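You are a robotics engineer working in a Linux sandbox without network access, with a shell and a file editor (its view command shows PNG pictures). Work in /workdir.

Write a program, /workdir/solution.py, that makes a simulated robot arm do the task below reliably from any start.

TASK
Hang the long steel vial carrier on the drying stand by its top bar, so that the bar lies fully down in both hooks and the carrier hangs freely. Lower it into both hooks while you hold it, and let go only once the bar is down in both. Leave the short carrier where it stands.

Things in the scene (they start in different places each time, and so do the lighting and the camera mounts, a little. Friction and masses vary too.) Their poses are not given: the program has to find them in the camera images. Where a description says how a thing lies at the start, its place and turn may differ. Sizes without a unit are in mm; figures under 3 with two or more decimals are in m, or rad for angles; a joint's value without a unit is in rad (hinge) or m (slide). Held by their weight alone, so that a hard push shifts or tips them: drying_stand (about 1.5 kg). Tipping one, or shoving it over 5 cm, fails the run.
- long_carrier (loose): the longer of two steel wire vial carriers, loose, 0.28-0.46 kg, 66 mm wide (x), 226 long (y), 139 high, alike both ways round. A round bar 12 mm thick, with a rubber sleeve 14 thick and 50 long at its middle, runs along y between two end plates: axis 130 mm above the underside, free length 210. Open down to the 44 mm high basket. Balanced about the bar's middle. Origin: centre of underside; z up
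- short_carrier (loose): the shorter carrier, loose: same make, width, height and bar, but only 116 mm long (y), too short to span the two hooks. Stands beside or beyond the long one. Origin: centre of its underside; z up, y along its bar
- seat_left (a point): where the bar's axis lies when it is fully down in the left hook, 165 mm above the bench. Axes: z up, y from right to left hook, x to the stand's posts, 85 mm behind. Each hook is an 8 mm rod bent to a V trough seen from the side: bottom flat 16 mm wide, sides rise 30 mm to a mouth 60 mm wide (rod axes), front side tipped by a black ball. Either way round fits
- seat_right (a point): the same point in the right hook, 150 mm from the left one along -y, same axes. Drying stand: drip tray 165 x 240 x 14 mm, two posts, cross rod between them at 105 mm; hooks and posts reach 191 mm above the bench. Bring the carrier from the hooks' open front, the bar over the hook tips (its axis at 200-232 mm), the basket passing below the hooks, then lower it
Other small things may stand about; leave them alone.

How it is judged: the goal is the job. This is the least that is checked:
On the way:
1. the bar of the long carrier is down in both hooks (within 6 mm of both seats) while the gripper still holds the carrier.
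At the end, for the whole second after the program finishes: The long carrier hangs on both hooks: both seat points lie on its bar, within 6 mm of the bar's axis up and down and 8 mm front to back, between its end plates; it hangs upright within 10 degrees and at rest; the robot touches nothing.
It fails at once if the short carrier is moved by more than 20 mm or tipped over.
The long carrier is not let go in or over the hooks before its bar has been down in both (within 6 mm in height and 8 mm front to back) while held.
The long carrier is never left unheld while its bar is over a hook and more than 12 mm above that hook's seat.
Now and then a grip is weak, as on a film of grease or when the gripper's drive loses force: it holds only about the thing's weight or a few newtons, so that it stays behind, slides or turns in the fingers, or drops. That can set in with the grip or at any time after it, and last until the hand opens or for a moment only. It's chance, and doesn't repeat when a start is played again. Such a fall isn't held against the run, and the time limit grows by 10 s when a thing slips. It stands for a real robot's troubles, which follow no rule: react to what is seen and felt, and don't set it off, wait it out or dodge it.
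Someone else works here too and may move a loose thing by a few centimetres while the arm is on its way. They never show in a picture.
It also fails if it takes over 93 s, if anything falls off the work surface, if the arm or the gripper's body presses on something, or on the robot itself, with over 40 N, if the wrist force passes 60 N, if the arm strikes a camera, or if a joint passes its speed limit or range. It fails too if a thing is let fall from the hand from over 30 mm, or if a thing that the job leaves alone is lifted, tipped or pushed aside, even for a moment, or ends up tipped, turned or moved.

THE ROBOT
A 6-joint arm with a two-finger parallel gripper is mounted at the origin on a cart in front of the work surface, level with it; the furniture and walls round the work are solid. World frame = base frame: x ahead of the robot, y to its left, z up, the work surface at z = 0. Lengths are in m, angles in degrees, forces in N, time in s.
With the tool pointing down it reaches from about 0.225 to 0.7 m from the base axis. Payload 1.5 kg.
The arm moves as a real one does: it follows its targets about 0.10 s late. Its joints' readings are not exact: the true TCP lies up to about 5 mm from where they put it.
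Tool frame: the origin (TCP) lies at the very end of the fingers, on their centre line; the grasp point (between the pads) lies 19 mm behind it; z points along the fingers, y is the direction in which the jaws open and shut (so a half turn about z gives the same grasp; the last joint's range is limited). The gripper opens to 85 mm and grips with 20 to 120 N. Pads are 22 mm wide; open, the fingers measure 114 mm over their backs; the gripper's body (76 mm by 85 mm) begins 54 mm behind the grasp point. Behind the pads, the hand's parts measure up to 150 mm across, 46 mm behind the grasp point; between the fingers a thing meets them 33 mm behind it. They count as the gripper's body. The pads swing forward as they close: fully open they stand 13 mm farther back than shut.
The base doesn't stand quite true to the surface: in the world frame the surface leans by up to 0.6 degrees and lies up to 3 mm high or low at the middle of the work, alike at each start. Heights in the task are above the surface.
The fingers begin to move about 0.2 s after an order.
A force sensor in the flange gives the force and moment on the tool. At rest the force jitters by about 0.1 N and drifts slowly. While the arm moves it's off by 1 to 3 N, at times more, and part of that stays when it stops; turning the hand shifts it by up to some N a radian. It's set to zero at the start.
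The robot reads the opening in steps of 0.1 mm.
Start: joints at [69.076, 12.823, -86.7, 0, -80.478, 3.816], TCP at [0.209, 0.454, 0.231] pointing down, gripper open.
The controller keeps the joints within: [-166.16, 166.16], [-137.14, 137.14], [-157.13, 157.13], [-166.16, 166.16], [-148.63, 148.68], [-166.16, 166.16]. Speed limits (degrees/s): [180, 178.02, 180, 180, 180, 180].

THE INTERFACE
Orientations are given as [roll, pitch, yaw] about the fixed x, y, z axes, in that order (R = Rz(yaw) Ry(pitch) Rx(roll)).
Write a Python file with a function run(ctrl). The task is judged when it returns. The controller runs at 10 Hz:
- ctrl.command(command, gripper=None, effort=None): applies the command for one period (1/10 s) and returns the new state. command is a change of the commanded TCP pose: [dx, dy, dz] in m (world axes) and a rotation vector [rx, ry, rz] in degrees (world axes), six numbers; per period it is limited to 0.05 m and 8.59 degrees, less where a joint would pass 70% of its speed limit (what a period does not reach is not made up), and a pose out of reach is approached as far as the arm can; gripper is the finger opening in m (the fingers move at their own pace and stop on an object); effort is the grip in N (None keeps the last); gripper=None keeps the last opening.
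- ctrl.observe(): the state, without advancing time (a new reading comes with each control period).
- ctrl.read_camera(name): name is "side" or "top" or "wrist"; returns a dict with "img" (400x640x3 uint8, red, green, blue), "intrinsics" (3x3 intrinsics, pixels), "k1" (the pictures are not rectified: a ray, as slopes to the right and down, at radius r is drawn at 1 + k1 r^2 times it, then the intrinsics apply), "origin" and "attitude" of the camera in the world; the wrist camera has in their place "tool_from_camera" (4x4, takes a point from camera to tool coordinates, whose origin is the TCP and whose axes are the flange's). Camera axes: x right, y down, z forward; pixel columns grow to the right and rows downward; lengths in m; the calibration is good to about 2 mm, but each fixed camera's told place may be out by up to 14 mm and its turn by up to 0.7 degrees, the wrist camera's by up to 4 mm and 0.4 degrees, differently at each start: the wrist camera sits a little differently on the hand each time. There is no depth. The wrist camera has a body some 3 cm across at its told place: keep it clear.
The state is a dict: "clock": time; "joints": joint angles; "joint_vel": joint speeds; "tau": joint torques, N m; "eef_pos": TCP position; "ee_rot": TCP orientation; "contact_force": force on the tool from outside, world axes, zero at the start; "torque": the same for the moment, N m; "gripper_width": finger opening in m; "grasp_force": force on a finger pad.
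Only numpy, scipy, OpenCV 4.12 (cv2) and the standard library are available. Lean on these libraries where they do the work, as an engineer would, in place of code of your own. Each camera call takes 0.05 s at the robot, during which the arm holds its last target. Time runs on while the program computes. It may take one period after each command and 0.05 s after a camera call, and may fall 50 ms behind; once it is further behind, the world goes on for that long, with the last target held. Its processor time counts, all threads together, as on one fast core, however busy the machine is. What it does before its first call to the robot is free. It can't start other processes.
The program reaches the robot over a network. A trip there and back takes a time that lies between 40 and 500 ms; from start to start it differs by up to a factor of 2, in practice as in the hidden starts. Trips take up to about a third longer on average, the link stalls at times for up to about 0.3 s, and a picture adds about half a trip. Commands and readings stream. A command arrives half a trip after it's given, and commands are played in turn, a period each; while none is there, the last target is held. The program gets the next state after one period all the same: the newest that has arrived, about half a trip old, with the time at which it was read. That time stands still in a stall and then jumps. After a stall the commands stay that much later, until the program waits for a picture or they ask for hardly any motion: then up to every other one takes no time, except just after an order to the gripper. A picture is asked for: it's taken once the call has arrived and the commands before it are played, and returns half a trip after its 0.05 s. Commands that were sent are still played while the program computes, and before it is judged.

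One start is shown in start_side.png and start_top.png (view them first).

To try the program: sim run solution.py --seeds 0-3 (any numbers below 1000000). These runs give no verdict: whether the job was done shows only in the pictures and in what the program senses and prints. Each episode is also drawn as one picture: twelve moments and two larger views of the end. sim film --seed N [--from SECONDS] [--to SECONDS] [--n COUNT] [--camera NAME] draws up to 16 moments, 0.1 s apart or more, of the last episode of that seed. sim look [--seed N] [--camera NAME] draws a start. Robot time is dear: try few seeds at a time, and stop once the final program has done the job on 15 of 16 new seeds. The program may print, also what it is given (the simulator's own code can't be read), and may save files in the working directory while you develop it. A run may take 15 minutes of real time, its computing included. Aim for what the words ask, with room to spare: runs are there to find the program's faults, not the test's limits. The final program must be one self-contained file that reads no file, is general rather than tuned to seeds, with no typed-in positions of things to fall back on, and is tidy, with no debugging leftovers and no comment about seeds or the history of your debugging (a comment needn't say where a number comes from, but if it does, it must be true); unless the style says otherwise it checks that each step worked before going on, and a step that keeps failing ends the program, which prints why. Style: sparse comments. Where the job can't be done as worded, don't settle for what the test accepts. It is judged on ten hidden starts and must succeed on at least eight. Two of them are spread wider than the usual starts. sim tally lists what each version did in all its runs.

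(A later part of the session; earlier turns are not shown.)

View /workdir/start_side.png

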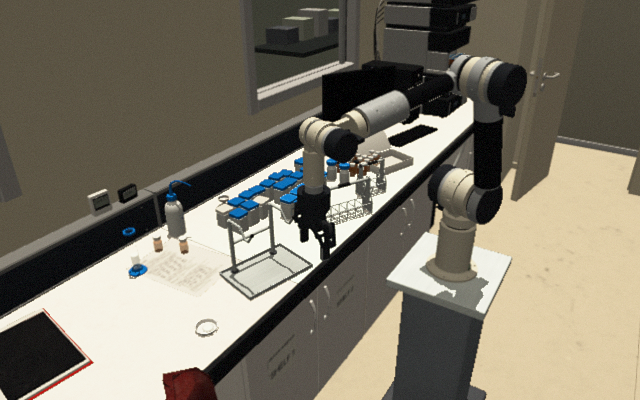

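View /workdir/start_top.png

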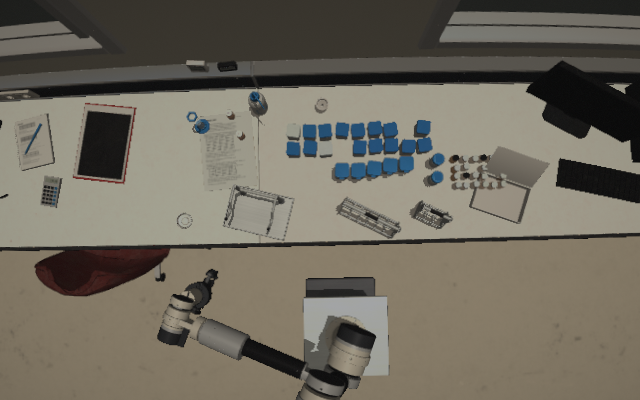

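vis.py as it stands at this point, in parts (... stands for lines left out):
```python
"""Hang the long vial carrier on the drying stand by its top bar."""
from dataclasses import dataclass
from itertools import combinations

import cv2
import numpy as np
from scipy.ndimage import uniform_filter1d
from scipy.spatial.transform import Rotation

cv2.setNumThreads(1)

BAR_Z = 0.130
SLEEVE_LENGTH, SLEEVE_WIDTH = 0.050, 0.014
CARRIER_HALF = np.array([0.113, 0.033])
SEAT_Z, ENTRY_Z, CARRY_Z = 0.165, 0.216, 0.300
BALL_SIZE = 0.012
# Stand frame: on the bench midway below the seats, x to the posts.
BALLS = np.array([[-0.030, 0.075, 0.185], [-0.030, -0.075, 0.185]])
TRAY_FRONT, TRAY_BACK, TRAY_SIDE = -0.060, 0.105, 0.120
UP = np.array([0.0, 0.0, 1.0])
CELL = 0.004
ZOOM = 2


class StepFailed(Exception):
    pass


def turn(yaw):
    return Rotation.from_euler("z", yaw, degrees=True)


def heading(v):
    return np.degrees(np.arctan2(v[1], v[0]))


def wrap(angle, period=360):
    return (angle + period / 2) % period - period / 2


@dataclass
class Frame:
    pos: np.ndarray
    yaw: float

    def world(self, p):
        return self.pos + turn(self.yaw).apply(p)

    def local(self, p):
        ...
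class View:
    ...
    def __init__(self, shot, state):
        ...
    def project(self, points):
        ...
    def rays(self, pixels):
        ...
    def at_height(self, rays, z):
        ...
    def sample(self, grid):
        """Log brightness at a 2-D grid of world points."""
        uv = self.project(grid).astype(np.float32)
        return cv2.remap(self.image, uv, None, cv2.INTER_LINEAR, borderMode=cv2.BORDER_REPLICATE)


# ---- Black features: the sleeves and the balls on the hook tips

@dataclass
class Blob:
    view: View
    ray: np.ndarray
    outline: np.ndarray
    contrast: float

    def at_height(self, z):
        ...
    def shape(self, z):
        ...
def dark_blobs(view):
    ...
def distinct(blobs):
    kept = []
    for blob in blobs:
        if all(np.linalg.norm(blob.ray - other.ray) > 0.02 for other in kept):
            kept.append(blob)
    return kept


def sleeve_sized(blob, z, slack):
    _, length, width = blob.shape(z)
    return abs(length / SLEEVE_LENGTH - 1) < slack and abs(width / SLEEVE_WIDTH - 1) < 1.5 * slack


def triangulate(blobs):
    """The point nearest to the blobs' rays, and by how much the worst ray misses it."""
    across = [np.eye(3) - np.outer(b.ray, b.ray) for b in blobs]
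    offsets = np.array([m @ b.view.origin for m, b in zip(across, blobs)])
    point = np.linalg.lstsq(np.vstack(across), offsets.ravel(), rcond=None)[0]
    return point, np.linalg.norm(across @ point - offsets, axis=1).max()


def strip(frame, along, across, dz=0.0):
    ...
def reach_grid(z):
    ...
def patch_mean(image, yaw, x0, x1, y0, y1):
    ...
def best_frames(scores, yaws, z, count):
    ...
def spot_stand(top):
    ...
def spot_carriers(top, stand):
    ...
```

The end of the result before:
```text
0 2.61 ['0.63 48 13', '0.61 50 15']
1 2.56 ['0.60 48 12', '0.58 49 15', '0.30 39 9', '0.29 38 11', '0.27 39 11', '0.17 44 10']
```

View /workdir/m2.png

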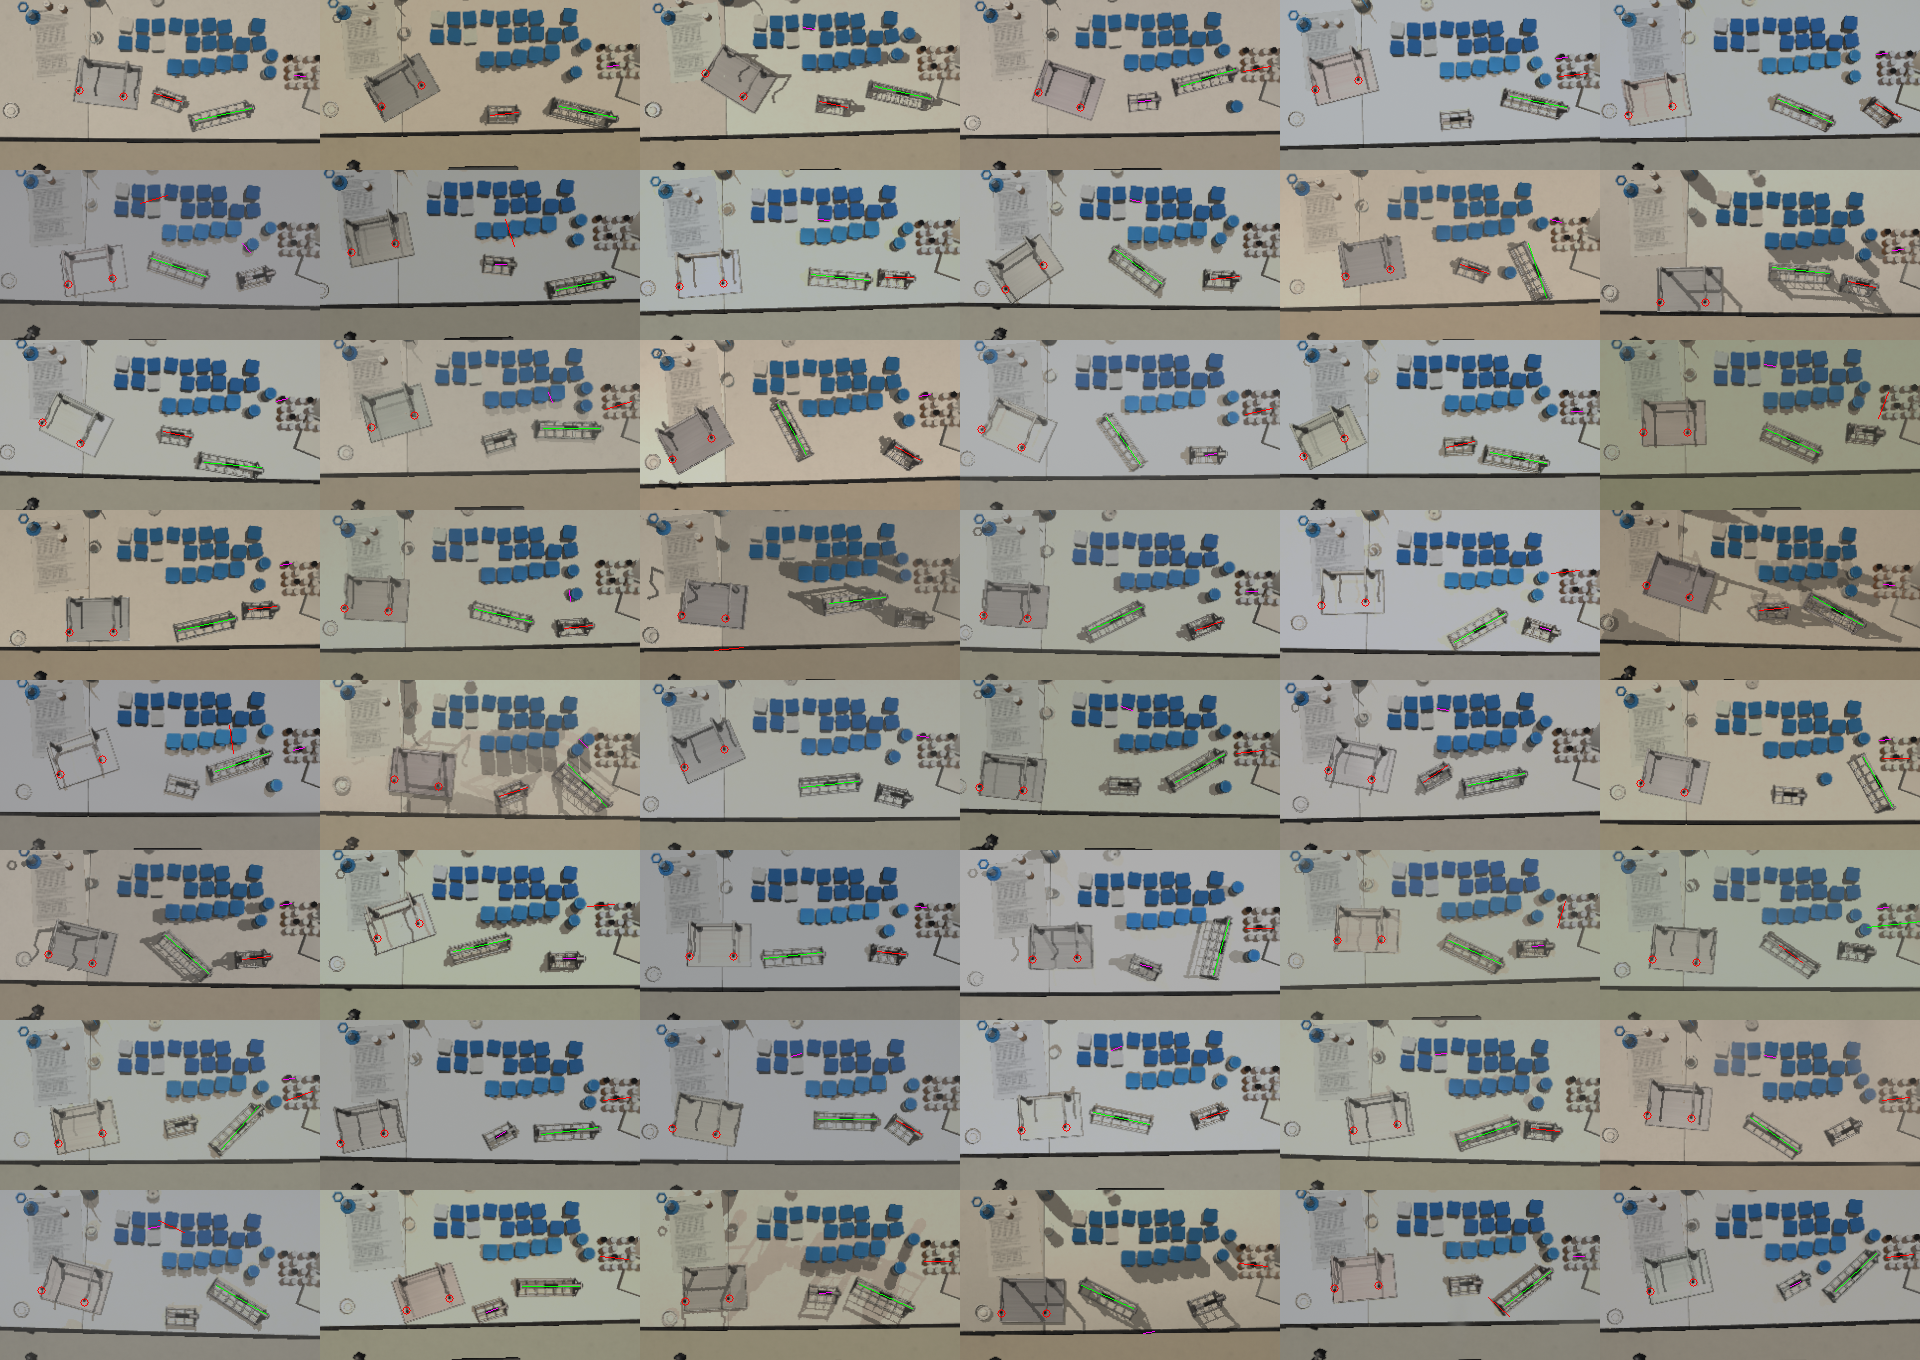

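```bash
cd /workdir; cat > mot.py <<'E'


# ---- The arm

class Arm:
    """Keeps the commanded pose (the hand points down) and watches the grip."""

    def __init__(self, ctrl):
        self.ctrl = ctrl
        self.state = ctrl.observe()
        self.pos = np.array(self.state["eef_pos"])
        self.yaw = self.state["ee_rot"][2]
        self.pitch = 0.0
        self.rot = Rotation.from_euler("xyz", self.state["ee_rot"], degrees=True)
        self.holding = False

    def step(self, pos, yaw, **grip):
        rot = Rotation.from_euler("xyz", [180, self.pitch, yaw], degrees=True)
        change = np.r_[pos - self.pos, (rot * self.rot.inv()).as_rotvec(degrees=True)]
        self.state = self.ctrl.command(change, **grip)
        self.pos, self.yaw, self.rot = np.array(pos), yaw, rot
        if self.holding and self.state["gripper_width"] < 0.009:
            self.holding = False
            raise StepFailed("the carrier slipped out of the fingers")

    def wait(self, periods):
        for _ in range(periods):
            self.step(self.pos, self.yaw)

    def wrench(self):
        return np.r_[self.state["contact_force"], self.state["torque"]]

    def feel(self, periods=3):
        readings = []
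        for _ in range(periods):
            self.wait(1)
            readings.append(self.wrench())
        return np.mean(readings, axis=0)

    def move(self, *frames, speed=0.25, blend=4, max_push=20):
        """Pass through the frames with rounded corners; back off if something pushes up."""
        knots = np.array([np.r_[f.pos, f.yaw] for f in (self, *frames)])
        legs = np.diff(knots, axis=0)
        seconds = np.maximum(np.linalg.norm(legs[:, :3], axis=1) / speed, abs(legs[:, 3]) / TURN_SPEED)
        times = np.r_[0, np.cumsum(seconds + 1e-6)] / PERIOD
        ticks = np.arange(2 - blend, np.ceil(times[-1]) + blend)
        path = np.array([np.convolve(np.interp(ticks, times, k), np.ones(blend) / blend, "valid")
                         for k in knots.T]).T
        start = self.wrench()[2]
        for i, point in enumerate(path):
            self.step(point[:3], point[3])
            if self.wrench()[2] - start > max_push:
                for back in path[i::-1][:10]:
                    self.step(back[:3], back[3])
                raise StepFailed("the hand ran into something")

    def look(self, camera="wrist", settle=3):
        self.wait(settle)
        for _ in range(3):
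            shot = self.ctrl.read_camera(camera)
            self.state = self.ctrl.observe()
            if np.abs(self.state["joint_vel"]).max() < 2:
                break
        view = View(shot, self.state)
        # The controller drops whatever part of a command it cannot reach.
        if np.linalg.norm(view.tcp - self.pos) > 0.004 or (view.tool * self.rot.inv()).magnitude() > 0.015:
            print('RESYNC', view.tcp - self.pos)  #DBG
            self.pos, self.rot = view.tcp, view.tool
        return view

    def grip(self, width, effort):
        """Move the fingers and return the opening at which they stop."""
        seen = [(self.state["clock"], self.state["gripper_width"])]
        self.step(self.pos, self.yaw, gripper=width, effort=effort)
        for _ in range(30):
            self.wait(1)
            now, opening = self.state["clock"], self.state["gripper_width"]
            earlier = [w for t, w in seen if t < now - 0.15]
            stopped = earlier and abs(opening - earlier[-1]) < 0.0003 and abs(opening - seen[0][1]) > 0.003
            if stopped or abs(opening - width) < 0.002:
                break
            seen.append((now, opening))
        return opening

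    def release(self):
        self.holding = False
        if self.grip(OPENING, GRIP_FORCE) < OPENING - 0.015:
            raise StepFailed("the fingers did not open")


def hand_yaw(pos, bar_yaw, near):
    """Of the hand yaws along the bar that the last joint allows, the closest to near."""
    options = [yaw for yaw in wrap(bar_yaw, 180) + np.array([-180, 0, 180])
               if abs(heading(pos) - yaw) < 148]
    return min(options, key=lambda yaw: abs(yaw - near))


# ---- Exact poses from the wrist camera

def ball_blobs(view, z):
    def fits(blob):
        _, length, width = blob.shape(z)
        return 0.65 < width / BALL_SIZE and length / BALL_SIZE < 1.25 and length < 1.45 * width

    return distinct(filter(fits, dark_blobs(view)))[:8]


def find_balls(view, stand):
    """The left and the right ball, near where the stand's pose puts them."""
    expected, pairs = stand.world(BALLS), []
    for pair in permutations(ball_blobs(view, expected[0, 2]), 2):
        points = np.array([b.at_height(expected[0, 2]) for b in pair])
        if (abs(np.linalg.norm(points[0] - points[1]) - 2 * HOOK_Y) < 0.009
                and np.linalg.norm(points - expected, axis=1).max() < 0.06):
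            pairs.append(pair)
    if not pairs:
        raise StepFailed("the hook tips were not seen")
    return max(pairs, key=lambda pair: pair[0].contrast * pair[1].contrast)


def measure_stand(arm, stand):
    """Fit the stand's pose to its two balls, seen from two places."""
    pairs = []

    def misses(p):
        balls = Frame(p[:3], p[3]).world(BALLS)
        return 1000 * np.ravel([np.cross(ball - b.view.origin, b.ray)
                                for pair in pairs for ball, b in zip(balls, pair)])

    for eye in ([-0.13, 0, 0.37], [-0.03, 0, 0.30]):
        yaw = hand_yaw(stand.pos, stand.yaw + 90, heading(stand.pos) + 45)
        arm.move(Frame(stand.world(eye) + turn(yaw).apply([-0.015, 0, 0]), yaw))
        pairs.append(find_balls(arm.look(), stand))
        fit = least_squares(misses, np.r_[stand.pos, stand.yaw], x_scale="jac")
        stand = Frame(fit.x[:3], fit.x[3])
        print('stand', stand, abs(fit.fun).max().round(2), [round(float(b.contrast), 2) for b in pairs[-1]])  #DBG
    print('  stereo', [triangulate(b)[0] for b in zip(*pairs)])  #DBG
    if abs(fit.fun).max() > 3 or abs(stand.pos[2]) > 0.018:
        raise StepFailed("the two views of the stand disagree")
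    return stand


def long_bar_score(view, bar):
    """How clearly the bar's edges run on, at both ends, beyond the short carrier's length."""
    scores = []
    for end in (-1, 1):
        best = 0
        for skew in np.arange(-3, 3.1, 0.75):
            grid = strip(Frame(bar.pos, bar.yaw + skew), end * np.arange(0.060, 0.100, 0.001),
                         np.linspace(-0.008, 0.008, 17))
            image = view.sample(grid)
            edge = np.percentile(abs(image[:, 2:] - image[:, :-2]), 40, axis=0)
            best = max(best, np.sqrt(edge[:3].max() * edge[-3:].max()))
        scores.append(best)
    return min(scores)


def sleeves_in(view, heights):
    """Sleeve-shaped blobs, each with its frame at the height that its length suggests."""
    found = {}
    for blob in dark_blobs(view):
        z = view.origin[2] - (view.origin[2] - BAR_Z) * SLEEVE_LENGTH / blob.shape(BAR_Z)[1]
        if heights[0] < z < heights[1]:
            frame, _, width = blob.shape(z)
            if abs(width / SLEEVE_WIDTH - 1) < 0.22:
                found[blob] = frame
    return [(blob, found[blob]) for blob in distinct(found)]


def measure_bar(arm, rough, near_yaw, heights):
    """Triangulate the long carrier's sleeve; the hand ends above it, lined up with the bar."""
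    yaw = hand_yaw(rough.pos, rough.yaw, near_yaw)
    eyes = Frame(np.r_[rough.pos[:2], 0.32], yaw).world([[0, 0.07, 0], [0, -0.07, 0]])
    arm.move(Frame(min(eyes, key=np.linalg.norm), yaw), speed=0.3)
    view = arm.look()
    seen = [(long_bar_score(view, bar), blob, bar) for blob, bar in sleeves_in(view, heights)]
    print('sleeves', [(round(float(s), 3), round(float(b.contrast), 2), f) for s, b, f in seen])  #DBG
    seen = [s for s in seen if s[0] > LONG_BAR_SCORE]
    if not seen:
        raise StepFailed("the long carrier was not seen")
    _, first, bar = max(seen, key=lambda s: s[0] * s[1].contrast ** 2)
    yaw = hand_yaw(bar.pos, bar.yaw, yaw)
    arm.move(Frame(np.r_[bar.pos[:2], max(bar.pos[2] + 0.07, HOVER_Z)], yaw))
    for second, close in sleeves_in(arm.look(), heights):
        point, miss = triangulate([first, second])
        print('  bar', point, round(miss, 4), close, second.contrast)  #DBG
        if miss < 0.002 and abs(point[2] - close.pos[2]) < 0.012:
            return Frame(second.shape(point[2])[0].pos, yaw + wrap(close.yaw - yaw, 180))
    raise StepFailed("the carrier moved between two looks")


def sleeve_end(view):
    """Where the sleeve's visible end lies in the hand (tool x, y), if it is at the grasp depth."""
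    x, y = np.arange(0.008, 0.055, 0.00025), np.arange(-0.022, 0.022, 0.00025)
    grid = np.stack([*np.meshgrid(x, y, indexing="ij"), np.full((len(x), len(y)), -GRASP_DEPTH)], axis=-1)
    image = view.sample(view.tcp + grid @ view.tool.as_matrix().T)
    half = round(SLEEVE_WIDTH / 2 / 0.00025)
    across, along = cv2.blur(image, (40, 3)), cv2.blur(image, (3, 12))
    end = np.roll(across, -3, 0) - np.roll(across, 3, 0)
    side = np.roll(np.roll(along, -3, 1) - np.roll(along, 3, 1), 8, 0)
    score = (2 * end + np.roll(side, -half, 1) - np.roll(side, half, 1))[14:-4, half + 4:-half - 4]
    i, j = np.unravel_index(score.argmax(), score.shape)
    print('  sleeve end', round(x[i + 14], 4), round(y[j + half + 4], 4), score.max())  #DBG
    if score.max() < 1.0:
        raise StepFailed("the sleeve is not between the fingers")
    return np.array([x[i + 14], y[j + half + 4]])
E
python3 - <<'E'
s=open('vis.py').read()
s=s.replace('combinations','permutations').replace('from scipy.ndimage import uniform_filter1d','from scipy.optimize import least_squares').replace('@dataclass\nclass Blob','@dataclass(eq=False)\nclass Blob')
a=s.index('def sleeve_sized');s=s[:a]+s[s.index('def triangulate'):]
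s=s[:s.index('BAR_Z =')]+'''BAR_Z = 0.130
SLEEVE_LENGTH, SLEEVE_WIDTH = 0.050, 0.014
CARRIER_HALF = np.array([0.113, 0.033])

# Stand frame: on the bench midway below the seats, x to the posts.
SEAT_Z, HOOK_Y = 0.165, 0.075
BALLS = np.array([[-0.030, HOOK_Y, 0.185], [-0.030, -HOOK_Y, 0.185]])
BALL_SIZE = 0.012
TRAY_FRONT, TRAY_BACK, TRAY_SIDE = -0.060, 0.105, 0.120

ENTRY_Z, CARRY_Z = 0.214, 0.300  # of the bar
HOVER_Z = 0.215  # of the TCP
GRASP_DEPTH = 0.021
OPENING, GRIP_FORCE = 0.060, 80
TURN_SPEED = 65
PERIOD = 0.1

CELL = 0.004
ZOOM = 2
LONG_BAR_SCORE = 0.05
UP = np.array([0.0, 0.0, 1.0])


'''+s[s.index('class StepFailed'):]
open('vis.py','w').write(s)
E
cat > dbg.py <<'E'


np.set_printoptions(precision=4, suppress=True, linewidth=160)
Frame.__repr__ = lambda f: f'<{f.pos} {f.yaw:.1f}>'
_run = run
def run(ctrl):
    import pickle, time
    D, L = [], []
    class Rec:
        def observe(s): return ctrl.observe()
        def command(s, c, **k):
            r = ctrl.command(c, **k); L.append((c, k, r)); return r
        def read_camera(s, n):
            c = ctrl.read_camera(n); D.append(dict(c, s=ctrl.observe(), name=n)); return c
    try: _run(Rec())
    finally:
        name = 'd/r%06d.pkl' % (abs(D[0]['k1']) * 1e7 % 1e6); print(name, 'end', ctrl.observe()['clock'])
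        pickle.dump((D, L), open(name, 'wb'))
E
cat > exp.py <<'E'
def run(ctrl):
    arm=Arm(ctrl); top=arm.look('top',0)
    arm.step(arm.pos,arm.yaw,gripper=OPENING)
    arm.move(Frame(np.r_[arm.pos[:2],.33],arm.yaw))
    st=spot_stand(top)[0]; cs=spot_carriers(top,st)
    st=measure_stand(arm,st); hy=arm.yaw
    bar=measure_bar(arm,cs[0],hy,(.1,.165))
    arm.move(Frame(bar.pos-GRASP_DEPTH*UP,bar.yaw),speed=.12)
    sleeve_end(arm.look()); print('open',arm.feel())
    print(arm.state['clock'],arm.grip(0,GRIP_FORCE),arm.state['clock'],arm.state['grasp_force']); sleeve_end(arm.look());print('closed',arm.feel())
    arm.move(Frame(arm.pos+.015*UP,arm.yaw),speed=.08); e=sleeve_end(arm.look());print('lift',arm.feel())
    o=GRASP_DEPTH*UP+turn(hy).apply([0,-e[1],0])
    arm.move(Frame(np.r_[arm.pos[:2],.33],arm.yaw),Frame(st.world([-.09,0,.35])-o,hy),Frame(st.world([-.09,0,ENTRY_Z])-o,hy))
    arm.move(Frame(st.world([0,0,ENTRY_Z])-o,hy),speed=.12)
    v=arm.look(); sleeve_end(v); z=st.world(BALLS)[0,2]; print([st.local(b.at_height(z)) for b in ball_blobs(v,z)])
    arm.move(Frame(st.world([0,0,SEAT_Z+.008])-o,hy),speed=.06)
    v=arm.look(); sleeve_end(v); print([st.local(b.at_height(z)) for b in ball_blobs(v,z)])
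    w0=arm.feel()
    def rep():
        arm.wait(7); w=turn(-st.yaw).apply((arm.feel()-w0).reshape(2,3)).ravel(); print(st.local(arm.pos+o),st.local(arm.state['eef_pos']+o),w.round(3)); return w
    for i in range(20):
        arm.step(arm.pos-.001*UP,hy)
        if rep()[2]>12: break
    arm.look()
    arm.step(arm.pos+.003*UP,hy);rep();p=arm.pos
    for sg in (1,-1):
        for i in range(9):
            arm.step(arm.pos+turn(st.yaw).apply([sg*.001,0,0]),hy)
            if abs(rep()[0])>3: break
        arm.move(Frame(p,hy))
    arm.step(arm.pos-.002*UP,hy);rep()
    arm.release(); sleeve_end(arm.look()); arm.move(Frame(arm.pos+.12*UP,hy)); arm.look()
E
cat > show.py <<'E'
import pickle,cv2,numpy as np,sys,glob,os
D,L=pickle.load(open(sys.argv[1] if len(sys.argv)>1 else max(glob.glob('d/r*'),key=os.path.getmtime),'rb'))
C=[cv2.putText(c['img'][...,::-1].copy(),'%.1f'%c['s']['clock'],(5,20),0,.7,(0,0,255),2) for c in D[1:]]
while len(C)%3:C.append(C[0]*0)
cv2.imwrite('m.png',np.vstack([np.hstack(C[i:i+3]) for i in range(0,len(C),3)]))
E
cat vis.py mot.py exp.py dbg.py > p2.py; sim run p2.py --seeds 0; python3 show.py
```

View /workdir/m.png

```text
seed 0: ran (56.54 s, 1.78 s of it while the program computed)
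  peaks (forces smoothed over 0.04 s; joint_speed as a share of its limit): {'wrist_N': 22.34, 'joint_speed': 0.29}
  printed:
    stand <[ 0.5382  0.2548 -0.0025] -6.4> 0.0 [0.86, 0.95]
    stand <[ 0.5387  0.2545 -0.0025] -6.4> 0.71 [0.91, 0.83]
      stereo [array([0.5178, 0.3327, 0.1788]), array([0.5006, 0.1823, 0.1807])]
    sleeves [(0.269, 0.67, <[ 0.4452 -0.1627  0.1351] 104.8>)]
      bar [ 0.4468 -0.1634  0.1287] 0.0003 <[ 0.4467 -0.1626  0.1357] 104.6> 0.6551887
      sleeve end 0.0238 0.0 5.374481
    open [-5.6525 -0.8204  0.0676 -0.0249  0.1911  0.0078]
    14.3333 0.011751999999999999 15.5667 77.85987138748169
      sleeve end 0.0238 0.001 5.558219
    closed [-8.1009 -0.7437  8.2237 -0.0308  0.5933 -0.0238]
      sleeve end 0.0238 0.001 5.5509524
    lift [-5.8089 -0.8781 -3.1718 -0.0471  0.1768  0.0111]
      sleeve end 0.0238 0.001 4.676446
    [array([-0.0288,  0.0745,  0.185 ])]
      sleeve end 0.0238 0.001 4.686474
    [array([-0.0286,  0.0745,  0.185 ])]
    [0.    0.    0.172] [-0.0001  0.0001  0.1721] [ 0.051  0.232 -0.004  0.003 -0.006  0.007]
    [0.    0.    0.171] [0.0004 0.0004 0.1717] [-0.04   0.452 -0.073  0.002 -0.011 -0.001]
    [0.   0.   0.17] [0.     0.0001 0.1705] [ 0.031  0.312 -0.57   0.005 -0.005 -0.003]
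    [0.    0.    0.169] [0.     0.0001 0.1692] [ 0.219  0.081 -0.176  0.006 -0.006  0.   ]
    [0.    0.    0.168] [0.0001 0.0002 0.1687] [ 0.114 -0.017 -0.011 -0.003 -0.006  0.002]
    [0.    0.    0.167] [0.0001 0.0002 0.1673] [-0.215  0.001  0.151 -0.016  0.012  0.011]
    [0.    0.    0.166] [0.0001 0.0002 0.1668] [-0.084 -0.104  0.076 -0.009 -0.004  0.01 ]
    [0.    0.    0.165] [0.     0.0002 0.1652] [ 0.242 -0.047 -0.579 -0.008 -0.015  0.005]
    [0.    0.    0.164] [-0.0001  0.0003  0.1645] [ 0.073 -0.108  0.105 -0.001 -0.011  0.009]
    [0.    0.    0.163] [0.0004 0.0007 0.1641] [-0.691 -0.574  7.525 -0.094  0.125  0.002]
    [0.    0.    0.162] [0.0004 0.0007 0.1639] [-1.726 -1.562 15.324 -0.207  0.369  0.   ]
    [0.    0.    0.165] [0.0004 0.0007 0.1639] [-1.87  -1.259 15.021 -0.205  0.367 -0.002]
    [ 0.001 -0.     0.165] [0.0004 0.0006 0.1639] [-2.458  0.392 15.12   0.102  0.471 -0.03 ]
    [ 0.002 -0.     0.165] [0.0015 0.0006 0.1639] [-2.885  0.188 15.632  0.039  0.515 -0.012]
    [ 0.003 -0.     0.165] [0.0024 0.0006 0.1639] [-3.354  0.368 15.436  0.044  0.54  -0.   ]
    [-0.001  0.     0.165] [ 0.0015 -0.0001  0.1638] [ 2.664  2.019 16.976  0.372 -0.484  0.014]
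    [-0.002  0.     0.165] [ 0.0009 -0.0005  0.1638] [ 2.575  1.916 17.345  0.354 -0.469  0.018]
    [-0.003  0.     0.165] [ 0.0003 -0.001   0.1638] [ 2.849  2.755 17.145  0.427 -0.553  0.027]
    [-0.004  0.     0.165] [-0.0007 -0.0016  0.1638] [ 2.859  2.382 17.077  0.373 -0.472  0.01 ]
    [-0.005  0.     0.165] [-0.0011 -0.002   0.1638] [ 3.774  2.642 16.531  0.398 -0.594  0.06 ]
    [0.    0.    0.163] [ 0.0002 -0.0011  0.1637] [-3.175 -2.653 23.877 -0.46   0.565 -0.007]
      sleeve end 0.0228 0.0015 4.6663885
    d/r017527.pkl end 55.0667
seed 0 drawn, picture: /workdir/pics/film_3_0.png
1 run
```

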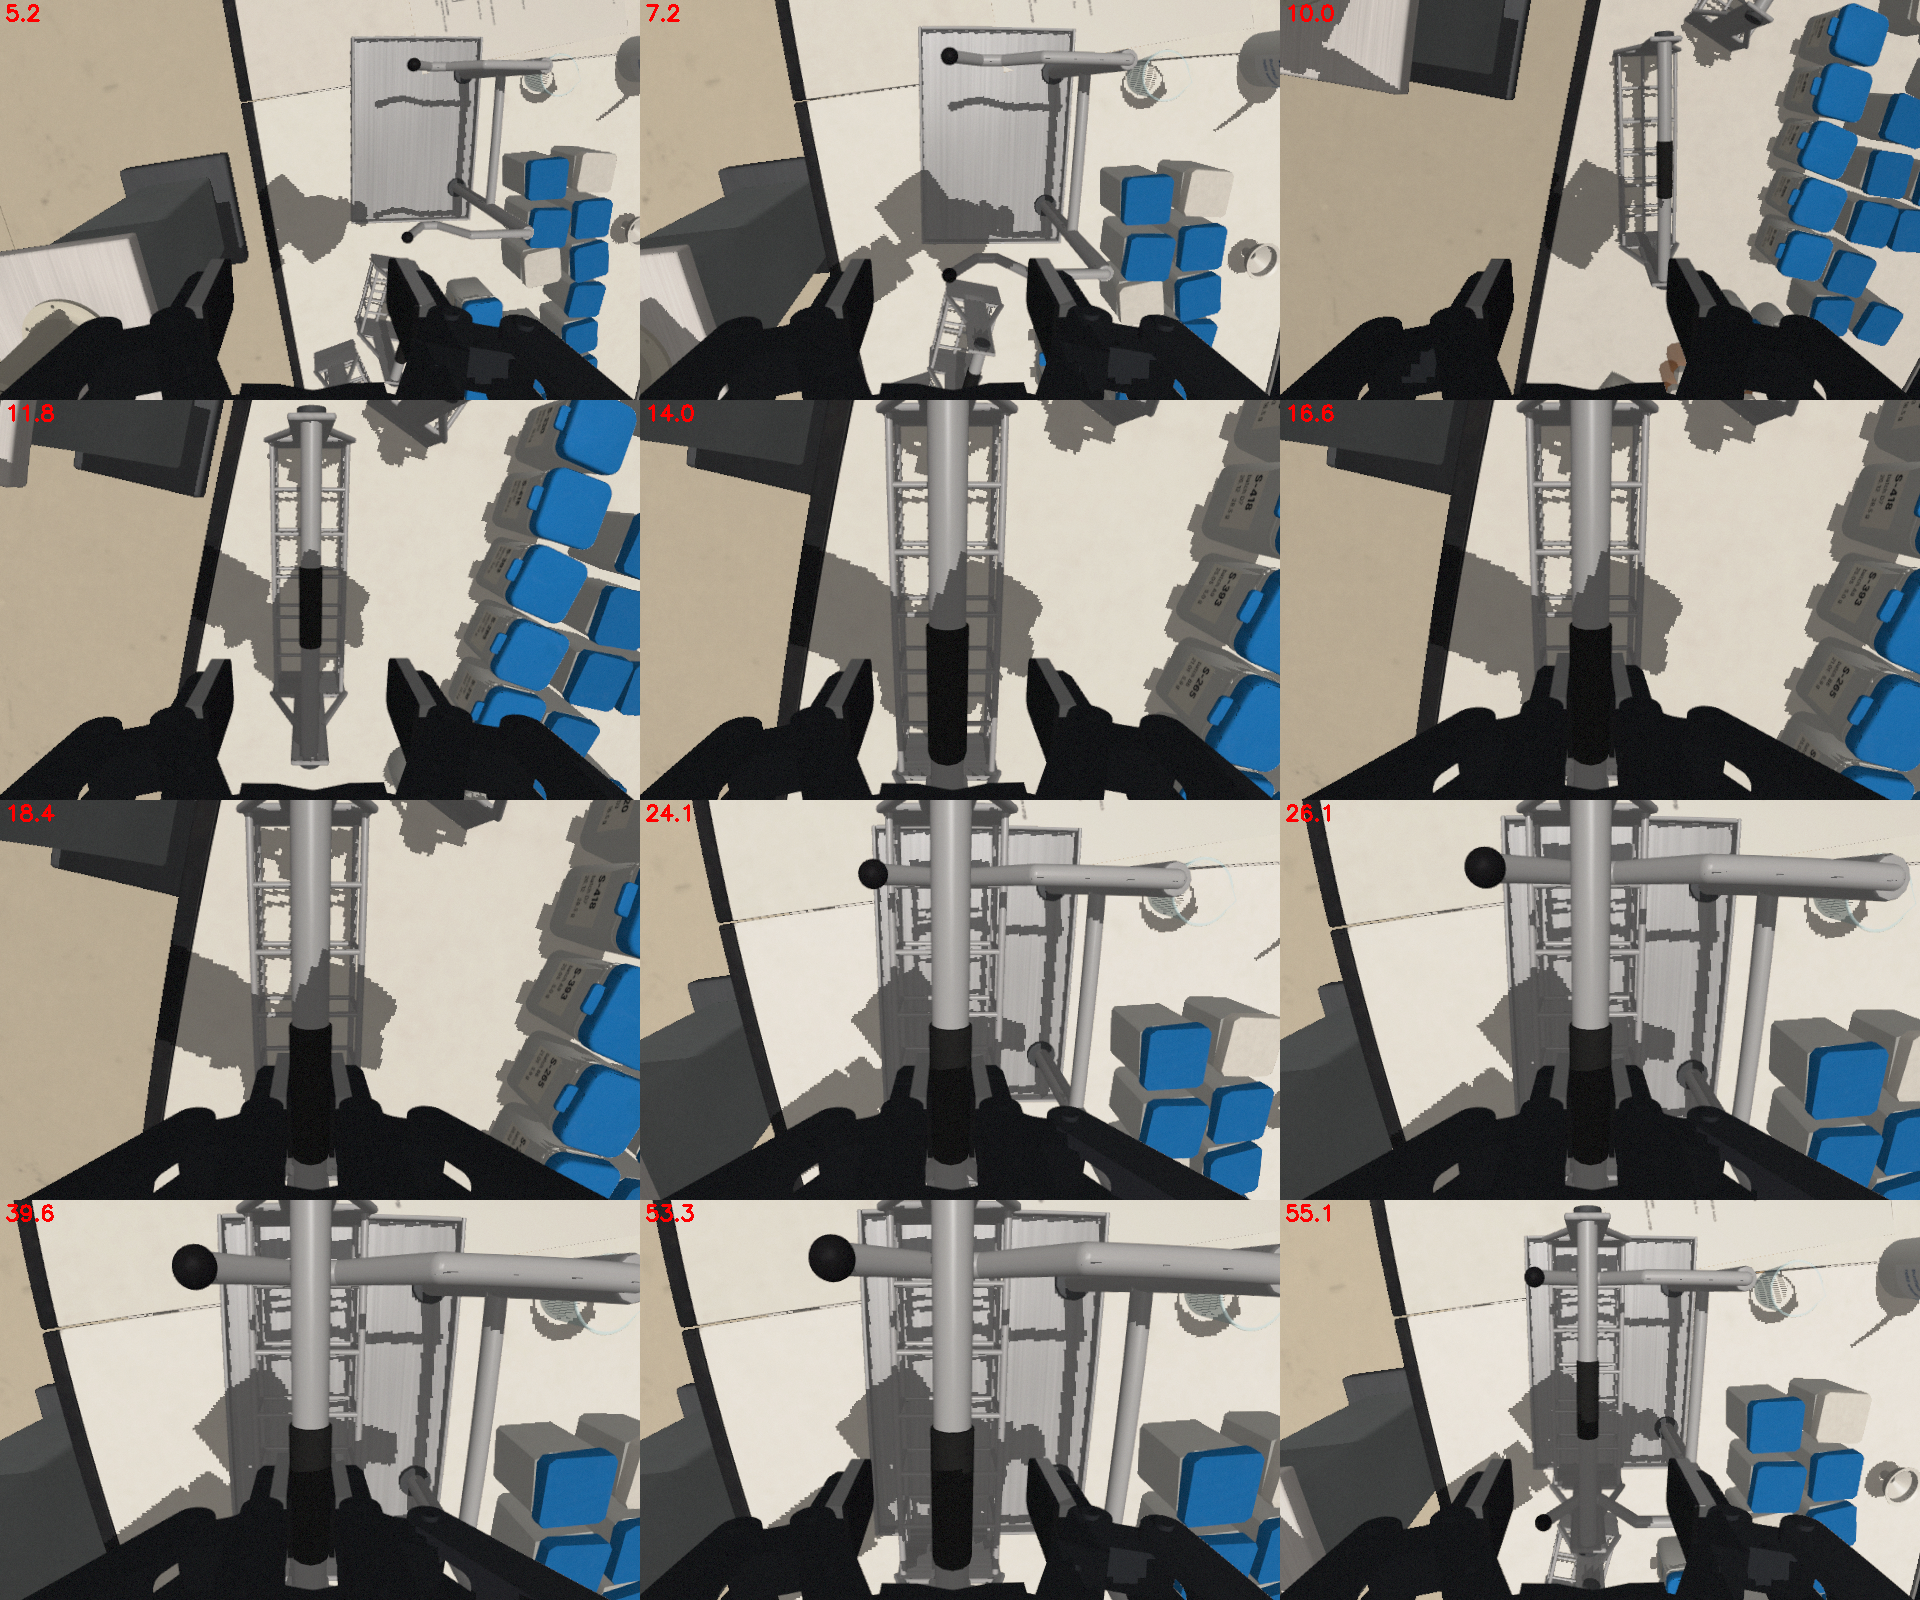

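```bash
cd /workdir; python3 -c "
import pickle,numpy as np
np.set_printoptions(precision=2,suppress=True,linewidth=150)
D,L=pickle.load(open('d/r017527.pkl','rb'));z=D[0]['s']['eef_pos'][2]
for c,k,s in L:
  z+=c[2]
  if 36.3<s['clock']<41.5 or 50<s['clock']<53 or 14<s['clock']<19: print('%.2f %.1f %.1f'%(s['clock'],z*1e3,s['eef_pos'][2]*1e3),s['contact_force'],s['tau'],round(s['gripper_width'],4),round(s['grasp_force'],1),k)
"
```

```text
14.13 107.7 108.3 [-5.55 -0.77 -0.07] [-5.79 -8.26  4.6   0.83  1.67  0.35] 0.06 0.0 {}
14.23 107.7 108.3 [-5.72 -0.95  0.3 ] [-5.74 -8.49  4.49  0.8   1.61  0.42] 0.06 0.0 {}
14.33 107.7 108.3 [-5.68 -0.74 -0.03] [-5.8  -8.59  4.47  0.79  1.61  0.46] 0.06 0.0 {}
14.43 107.7 108.3 [-5.65 -1.25 -0.45] [-5.74 -8.8   4.35  0.95  1.49  0.43] 0.06 0.0 {'gripper': 0, 'effort': 80}
14.53 107.7 108.3 [-5.39 -0.78  0.3 ] [-5.71 -9.01  4.34  0.89  1.58  0.4 ] 0.06 0.0 {}
14.61 107.7 108.3 [-5.84 -0.82  0.11] [-5.8  -9.27  4.2   0.89  1.51  0.41] 0.06 0.0 {}
14.71 107.7 108.3 [-5.6  -0.84  0.06] [-5.79 -9.4   4.13  0.87  1.53  0.4 ] 0.06 0.0 {}
14.80 107.7 108.3 [-5.9  -0.99 -0.13] [-5.77 -9.56  4.07  0.94  1.53  0.43] 0.06 0.0 {}
14.90 107.7 108.3 [-6.01 -0.93  0.12] [-5.74 -9.75  3.91  0.97  1.5   0.47] 0.06 0.0 {}
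15.03 107.7 108.3 [-5.9  -0.95 -0.02] [-5.76 -9.89  3.87  0.98  1.42  0.4 ] 0.0553 0.0 {}
15.14 107.7 108.3 [-5.89 -0.63 -0.21] [ -5.68 -10.2    3.82   1.02   1.48   0.44] 0.0381 0.0 {}
15.24 107.7 108.3 [-5.54 -0.7   0.02] [ -5.76 -10.44   3.75   1.03   1.38   0.45] 0.023 0.0 {}
15.31 107.7 108.3 [-4.23 -0.78  1.5 ] [ -5.8  -10.47   4.16   0.97   1.41   0.47] 0.0131 21.7 {}
15.41 107.7 108.3 [-8.07 -1.01  8.4 ] [ -5.77 -10.55   3.85   0.95   1.42   0.45] 0.0118 77.9 {}
15.47 107.7 108.3 [-8.07 -0.98  8.12] [ -5.81 -10.48   3.75   1.     1.39   0.43] 0.0118 77.9 {}
15.57 107.7 108.3 [-8.09 -0.73  8.18] [ -5.74 -10.51   3.79   1.01   1.39   0.4 ] 0.0118 77.9 {}
15.73 107.7 108.4 [-8.29 -0.77  8.21] [ -5.8  -10.51   3.68   1.01   1.44   0.4 ] 0.0118 77.9 {}
15.80 107.7 108.3 [-8.32 -0.85  8.06] [ -5.74 -10.48   3.8    1.07   1.37   0.49] 0.0118 77.9 {}
15.90 107.7 108.3 [-8.05 -0.96  8.08] [ -5.74 -10.45   3.79   1.02   1.49   0.42] 0.0118 77.9 {}
16.67 107.7 108.3 [-8.14 -0.84  8.22] [ -5.78 -10.54   3.7    0.98   1.4    0.49] 0.0118 77.9 {}
16.73 107.7 108.3 [-8.17 -0.65  8.42] [ -5.75 -10.52   3.73   1.01   1.41   0.45] 0.0118 77.9 {}
16.82 107.7 108.3 [-7.99 -0.74  8.03] [ -5.76 -10.48   3.82   0.96   1.37   0.42] 0.0118 77.9 {}
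16.94 109.7 108.3 [-8.6  -0.81  8.17] [ -5.8  -10.55   3.72   1.     1.4    0.42] 0.0118 77.9 {}
17.04 113.5 108.3 [-8.62 -1.05  8.42] [ -5.83 -10.58   3.78   1.03   1.42   0.45] 0.0118 77.9 {}
17.14 117.2 108.3 [-8.1  -0.58  8.19] [ -5.72 -10.5    3.79   1.     1.42   0.46] 0.0118 77.9 {}
17.26 121.0 108.3 [-8.07 -0.69  8.36] [ -5.75 -10.52   3.85   1.     1.34   0.41] 0.0118 77.9 {}
17.36 122.7 108.4 [-8.4  -1.    8.15] [ -5.82 -16.07   5.72   1.03   0.55   0.44] 0.0118 77.9 {}
17.46 122.7 108.4 [-7.24 -1.41  6.96] [ -5.79 -29.08  10.92   1.02  -1.53   0.46] 0.0118 77.8 {}
17.56 122.7 108.6 [-6.07 -0.88 -4.09] [ -5.62 -36.05  17.21   0.71  -1.88   0.47] 0.0118 77.8 {}
17.67 122.7 111.7 [-6.82 -0.76 -3.45] [ -5.53 -34.97  22.4    0.57  -1.57   0.43] 0.0118 77.8 {}
18.38 122.7 123.0 [-5.89 -0.68 -3.14] [ -5.12 -32.62  20.01  -0.12  -1.67   0.55] 0.0118 77.8 {}
18.54 122.7 123.1 [-5.58 -0.93 -3.17] [ -5.   -33.34  20.03  -0.23  -1.69   0.52] 0.0118 77.8 {}
18.56 122.7 123.1 [-5.96 -1.03 -3.2 ] [ -5.02 -33.42  19.97  -0.25  -1.62   0.48] 0.0118 77.8 {}
18.63 129.0 123.1 [-5.48 -1.17 -3.66] [ -4.95 -33.71  19.95  -0.33  -1.68   0.49] 0.0118 77.8 {}
18.76 141.5 123.1 [-5.82 -0.77 -3.22] [ -4.92 -34.2   19.97  -0.53  -1.69   0.56] 0.0118 77.8 {}
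18.86 160.2 123.1 [-5.68 -0.73 -3.03] [ -4.83 -34.58  19.97  -0.53  -1.67   0.47] 0.0118 77.8 {}
36.33 140.5 141.0 [-2.76  0.05 -2.28] [ -5.77 -11.82   7.14   0.97   1.64  -0.41] 0.0118 77.9 {}
36.42 140.5 141.0 [-3.12  0.14 -2.29] [ -5.76 -11.66   7.42   0.63   1.74  -0.33] 0.0118 77.9 {}
36.51 139.5 141.0 [-2.86  0.04 -2.26] [ -5.73 -11.49   7.53   0.68   1.69  -0.32] 0.0118 77.9 {}
36.61 139.5 141.0 [-2.86  0.16 -2.42] [ -5.75 -11.33   7.73   0.71   1.73  -0.27] 0.0118 77.9 {}
36.74 139.5 141.0 [-3.11  0.28 -2.2 ] [ -5.75 -12.04   7.99   0.7    1.78  -0.26] 0.0118 77.9 {}
36.83 139.5 140.8 [-2.78  0.57  1.09] [ -5.75 -12.92   8.13   0.62   1.64  -0.21] 0.0118 78.1 {}
36.93 139.5 140.8 [-2.64  0.83  0.61] [ -5.73 -12.57   8.2    0.62   1.76  -0.19] 0.0118 78.1 {}
37.02 139.5 140.7 [-3.23  0.13  1.02] [ -5.84 -10.52   6.64   0.53   2.    -0.1 ] 0.0118 78.2 {}
37.12 139.5 140.7 [-3.37 -0.06  1.18] [-5.84 -9.96  5.75  0.48  1.9  -0.11] 0.0118 78.2 {}
37.23 139.5 140.8 [-3.36 -0.31  1.04] [-5.76 -9.5   5.07  0.37  1.97 -0.16] 0.0118 78.2 {}
37.34 139.5 140.6 [-3.65 -0.27  5.31] [ -5.79 -10.33   4.35   0.3    1.94  -0.16] 0.0118 78.6 {}
37.44 139.5 140.6 [-3.8  -0.29  5.32] [ -5.74 -10.16   3.65   0.16   1.96  -0.09] 0.0118 78.6 {}
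37.51 139.5 140.6 [-3.67 -0.28  5.08] [-5.68 -9.96  3.12  0.07  2.03 -0.12] 0.0118 78.6 {}
37.61 138.5 140.6 [-2.97 -0.04  6.33] [-5.81 -9.84  3.12  0.02  2.06 -0.06] 0.0118 78.7 {}
37.68 138.5 140.5 [-3.7  -0.17  8.17] [-5.81 -9.81  2.94 -0.06  1.82 -0.01] 0.0118 78.9 {}
37.78 138.5 140.5 [-3.55 -0.33  8.12] [-5.78 -9.78  2.96 -0.06  1.87 -0.05] 0.0118 78.9 {}
37.88 138.5 140.5 [-4.03 -0.2   8.11] [-5.76 -9.83  2.97 -0.01  1.94 -0.02] 0.0118 78.9 {}
37.97 138.5 140.5 [-3.99 -0.38  8.21] [-5.78 -9.78  2.97  0.05  1.86 -0.08] 0.0118 78.9 {}
38.07 138.5 140.5 [-3.81 -0.08  8.15] [-5.79 -8.24  1.97  0.04  2.19 -0.13] 0.0118 78.9 {}
38.24 138.5 140.4 [-4.91 -1.21 13.01] [-5.68 -7.23  1.76  0.04  2.42 -0.06] 0.0118 79.4 {}
38.33 138.5 140.4 [-4.62 -1.06 12.42] [-5.78 -7.31  1.75  0.04  2.38 -0.08] 0.0118 79.4 {}
38.43 138.5 140.4 [-4.94 -1.21 13.17] [-5.79 -7.31  1.74 -0.02  2.39 -0.07] 0.0118 79.4 {}
38.49 138.5 140.4 [-5.   -0.92 12.9 ] [-5.78 -7.26  1.74  0.01  2.44 -0.13] 0.0118 79.4 {}
38.59 138.5 140.4 [-4.59 -1.3  13.03] [-5.76 -7.28  1.76  0.05  2.4  -0.05] 0.0118 79.4 {}
38.73 138.5 140.4 [-5.15 -0.93 12.91] [-5.79 -7.25  1.78 -0.02  2.36 -0.03] 0.0118 79.4 {}
38.81 138.5 140.4 [-5.18 -0.93 12.83] [-5.82 -7.24  1.74 -0.04  2.4   0.04] 0.0118 79.4 {}
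38.91 138.5 140.4 [-4.99 -1.17 12.68] [-5.76 -7.2   1.74  0.03  2.42 -0.03] 0.0118 79.4 {}
39.67 141.5 140.4 [-5.03 -1.28 12.8 ] [-5.87 -7.28  1.76  0.02  2.46 -0.07] 0.0118 79.4 {}
39.77 141.5 140.4 [-5.19 -0.95 12.72] [-5.76 -7.24  1.77  0.01  2.46 -0.11] 0.0118 79.4 {}
39.87 141.5 140.4 [-5.22 -1.13 12.81] [-5.77 -7.26  1.7  -0.04  2.42 -0.13] 0.0118 79.4 {}
39.97 141.5 140.4 [-4.97 -0.95 12.77] [-5.75 -7.24  1.7   0.03  2.46 -0.05] 0.0118 79.4 {}
40.07 141.5 140.4 [-5.14 -1.05 12.6 ] [-5.76 -9.99  3.55  0.02  1.89 -0.1 ] 0.0118 79.4 {}
40.11 141.5 140.4 [-5.02 -0.69 12.95] [ -5.8  -13.29   5.89  -0.06   1.11  -0.02] 0.0118 79.4 {}
40.21 141.5 140.4 [-5.06 -0.98 12.71] [ -5.76 -15.     7.82  -0.04  -0.03  -0.07] 0.0118 79.4 {}
40.38 141.5 140.4 [-5.07 -1.13 12.74] [ -5.76 -14.8    7.87  -0.04  -0.17  -0.09] 0.0118 79.4 {}
40.47 141.5 140.4 [-4.81 -0.65 12.75] [ -5.85 -14.75   7.88  -0.05  -0.16  -0.07] 0.0118 79.4 {}
40.57 141.5 140.4 [-4.83 -0.98 12.86] [ -5.78 -14.84   7.78  -0.01  -0.1   -0.1 ] 0.0118 79.4 {}
40.67 141.5 140.4 [-5.23 -0.85 12.58] [ -5.73 -14.76   7.87  -0.01  -0.17   0.03] 0.0118 79.4 {}
40.77 141.5 140.4 [-5.19 -1.12 12.92] [ -5.74 -14.75   7.85  -0.    -0.17  -0.03] 0.0118 79.4 {}
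40.77 141.5 140.4 [-4.92 -0.9  13.25] [ -5.85 -14.74   7.88  -0.03  -0.11  -0.06] 0.0118 79.4 {}
40.88 141.5 140.4 [-5.46 -0.82 13.16] [ -5.79 -14.81   7.85  -0.02  -0.15  -0.12] 0.0118 79.4 {}
41.08 141.5 140.4 [-5.13 -0.93 12.8 ] [ -5.74 -14.89   7.85  -0.04  -0.13  -0.13] 0.0118 79.4 {}
41.12 141.5 140.4 [-5.07 -0.61 12.99] [ -5.8  -14.85   7.91  -0.05  -0.13  -0.1 ] 0.0118 79.4 {}
41.22 141.5 140.4 [-5.09 -1.11 12.71] [ -6.74 -10.83  10.34  -0.05  -0.29  -0.1 ] 0.0118 79.4 {}
41.36 141.5 140.4 [-5.62  1.07 12.61] [-7.07 -7.16 13.36 -0.09 -0.55 -0.25] 0.0118 79.5 {}
41.43 141.5 140.4 [-5.27  0.97 12.54] [-7.09 -7.35 13.33  0.02 -0.56 -0.32] 0.0118 79.5 {}
50.05 141.5 140.3 [ 1.02  2.76 14.27] [  6.05 -28.12  -1.51  -0.03   0.74   0.39] 0.0118 79.8 {}
50.15 141.5 140.3 [ 0.65  2.31 14.28] [  6.07 -28.12  -1.54  -0.01   0.72   0.48] 0.0118 79.8 {}
50.26 141.5 140.3 [ 0.83  2.56 14.66] [  6.04 -28.19  -1.51  -0.02   0.63   0.48] 0.0118 79.8 {}
50.36 139.5 140.3 [ 0.84  2.05 14.26] [  5.95 -27.98  -1.46  -0.01   0.65   0.43] 0.0118 79.8 {}
50.41 139.5 140.3 [ 0.87  2.09 14.96] [  4.95 -24.01   1.01  -0.05   0.45   0.49] 0.0118 79.8 {}
50.51 139.5 140.3 [ 0.92  2.47 14.5 ] [  2.62 -14.5    7.59   0.03  -0.02   0.12] 0.0118 79.8 {}
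50.60 139.5 140.3 [ 0.43  1.95 13.87] [ 0.61 -5.92 13.02  0.03 -0.4  -0.21] 0.0118 79.7 {}
50.70 139.5 140.4 [-5.8  -1.59 14.05] [-1.39 -3.54 16.    0.01 -0.98 -0.52] 0.0118 79.6 {}
50.88 139.5 140.2 [-7.4  -1.82 21.85] [-2.25 -2.22 11.78  0.04  0.35 -0.39] 0.0118 80.5 {}
50.94 139.5 140.2 [-6.66 -2.   21.88] [-2.18 -1.17 11.6  -0.06  0.64 -0.48] 0.0118 80.5 {}
51.04 139.5 140.2 [-6.39 -1.98 21.59] [-2.12 -1.35 11.6  -0.05  0.82 -0.46] 0.0118 80.5 {}
51.17 139.5 140.2 [-6.47 -2.11 21.6 ] [-2.16 -1.31 11.53  0.04  0.74 -0.46] 0.0118 80.5 {}
51.25 139.5 140.2 [-6.28 -2.08 21.56] [-2.11 -1.36 11.43 -0.05  0.69 -0.38] 0.0118 80.5 {}
51.35 139.5 140.2 [-6.47 -2.01 21.59] [-2.08 -1.34 11.6  -0.01  0.81 -0.37] 0.0118 80.5 {}
51.47 139.5 140.2 [-6.51 -1.98 21.75] [-2.2  -1.42 11.48  0.02  0.78 -0.42] 0.0118 80.5 {'gripper': 0.06, 'effort': 80}
51.54 139.5 140.2 [-6.63 -1.82 21.78] [-2.17 -1.37 11.51 -0.06  0.76 -0.38] 0.0118 80.5 {}
51.61 139.5 140.2 [-6.38 -2.09 22.  ] [-2.11 -1.36 11.55 -0.05  0.7  -0.48] 0.0118 80.5 {}
51.71 139.5 140.2 [-6.41 -1.69 21.49] [-2.15 -1.35 11.54  0.    0.79 -0.42] 0.0118 80.5 {}
51.87 139.5 140.2 [-6.45 -1.98 21.73] [-2.19 -1.31 11.56  0.06  0.81 -0.39] 0.0118 80.5 {}
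51.88 139.5 140.2 [-6.63 -1.86 21.77] [-2.07 -1.32 11.6  -0.02  0.73 -0.39] 0.0118 80.5 {}
51.98 139.5 140.0 [-0.22  0.58  3.76] [-2.16 -2.34 11.51 -0.04  0.69 -0.39] 0.0141 0.5 {}
52.16 139.5 137.5 [-2.99 -0.   -0.49] [ -2.12 -13.59  11.55  -0.15   0.76  -0.42] 0.0412 0.0 {}
52.24 139.5 137.5 [-3.25 -0.03 -0.33] [ -2.1  -12.98  11.49  -0.24   0.75  -0.44] 0.0536 0.0 {}
52.34 139.5 137.5 [-3.09 -0.07 -0.51] [ -2.12 -12.92  11.54  -0.35   0.75  -0.42] 0.06 0.0 {}
52.42 139.5 137.5 [-3.13 -0.08 -0.64] [ -2.1  -13.    11.46  -0.55   0.77  -0.39] 0.06 0.0 {}
52.52 139.5 137.5 [-3.08 -0.17 -0.39] [ -2.14 -12.97  11.53  -0.58   0.75  -0.37] 0.06 0.0 {}
52.66 139.5 137.5 [-3.02  0.16 -0.82] [ -2.11 -12.98  11.55  -0.65   0.73  -0.47] 0.06 0.0 {}
```

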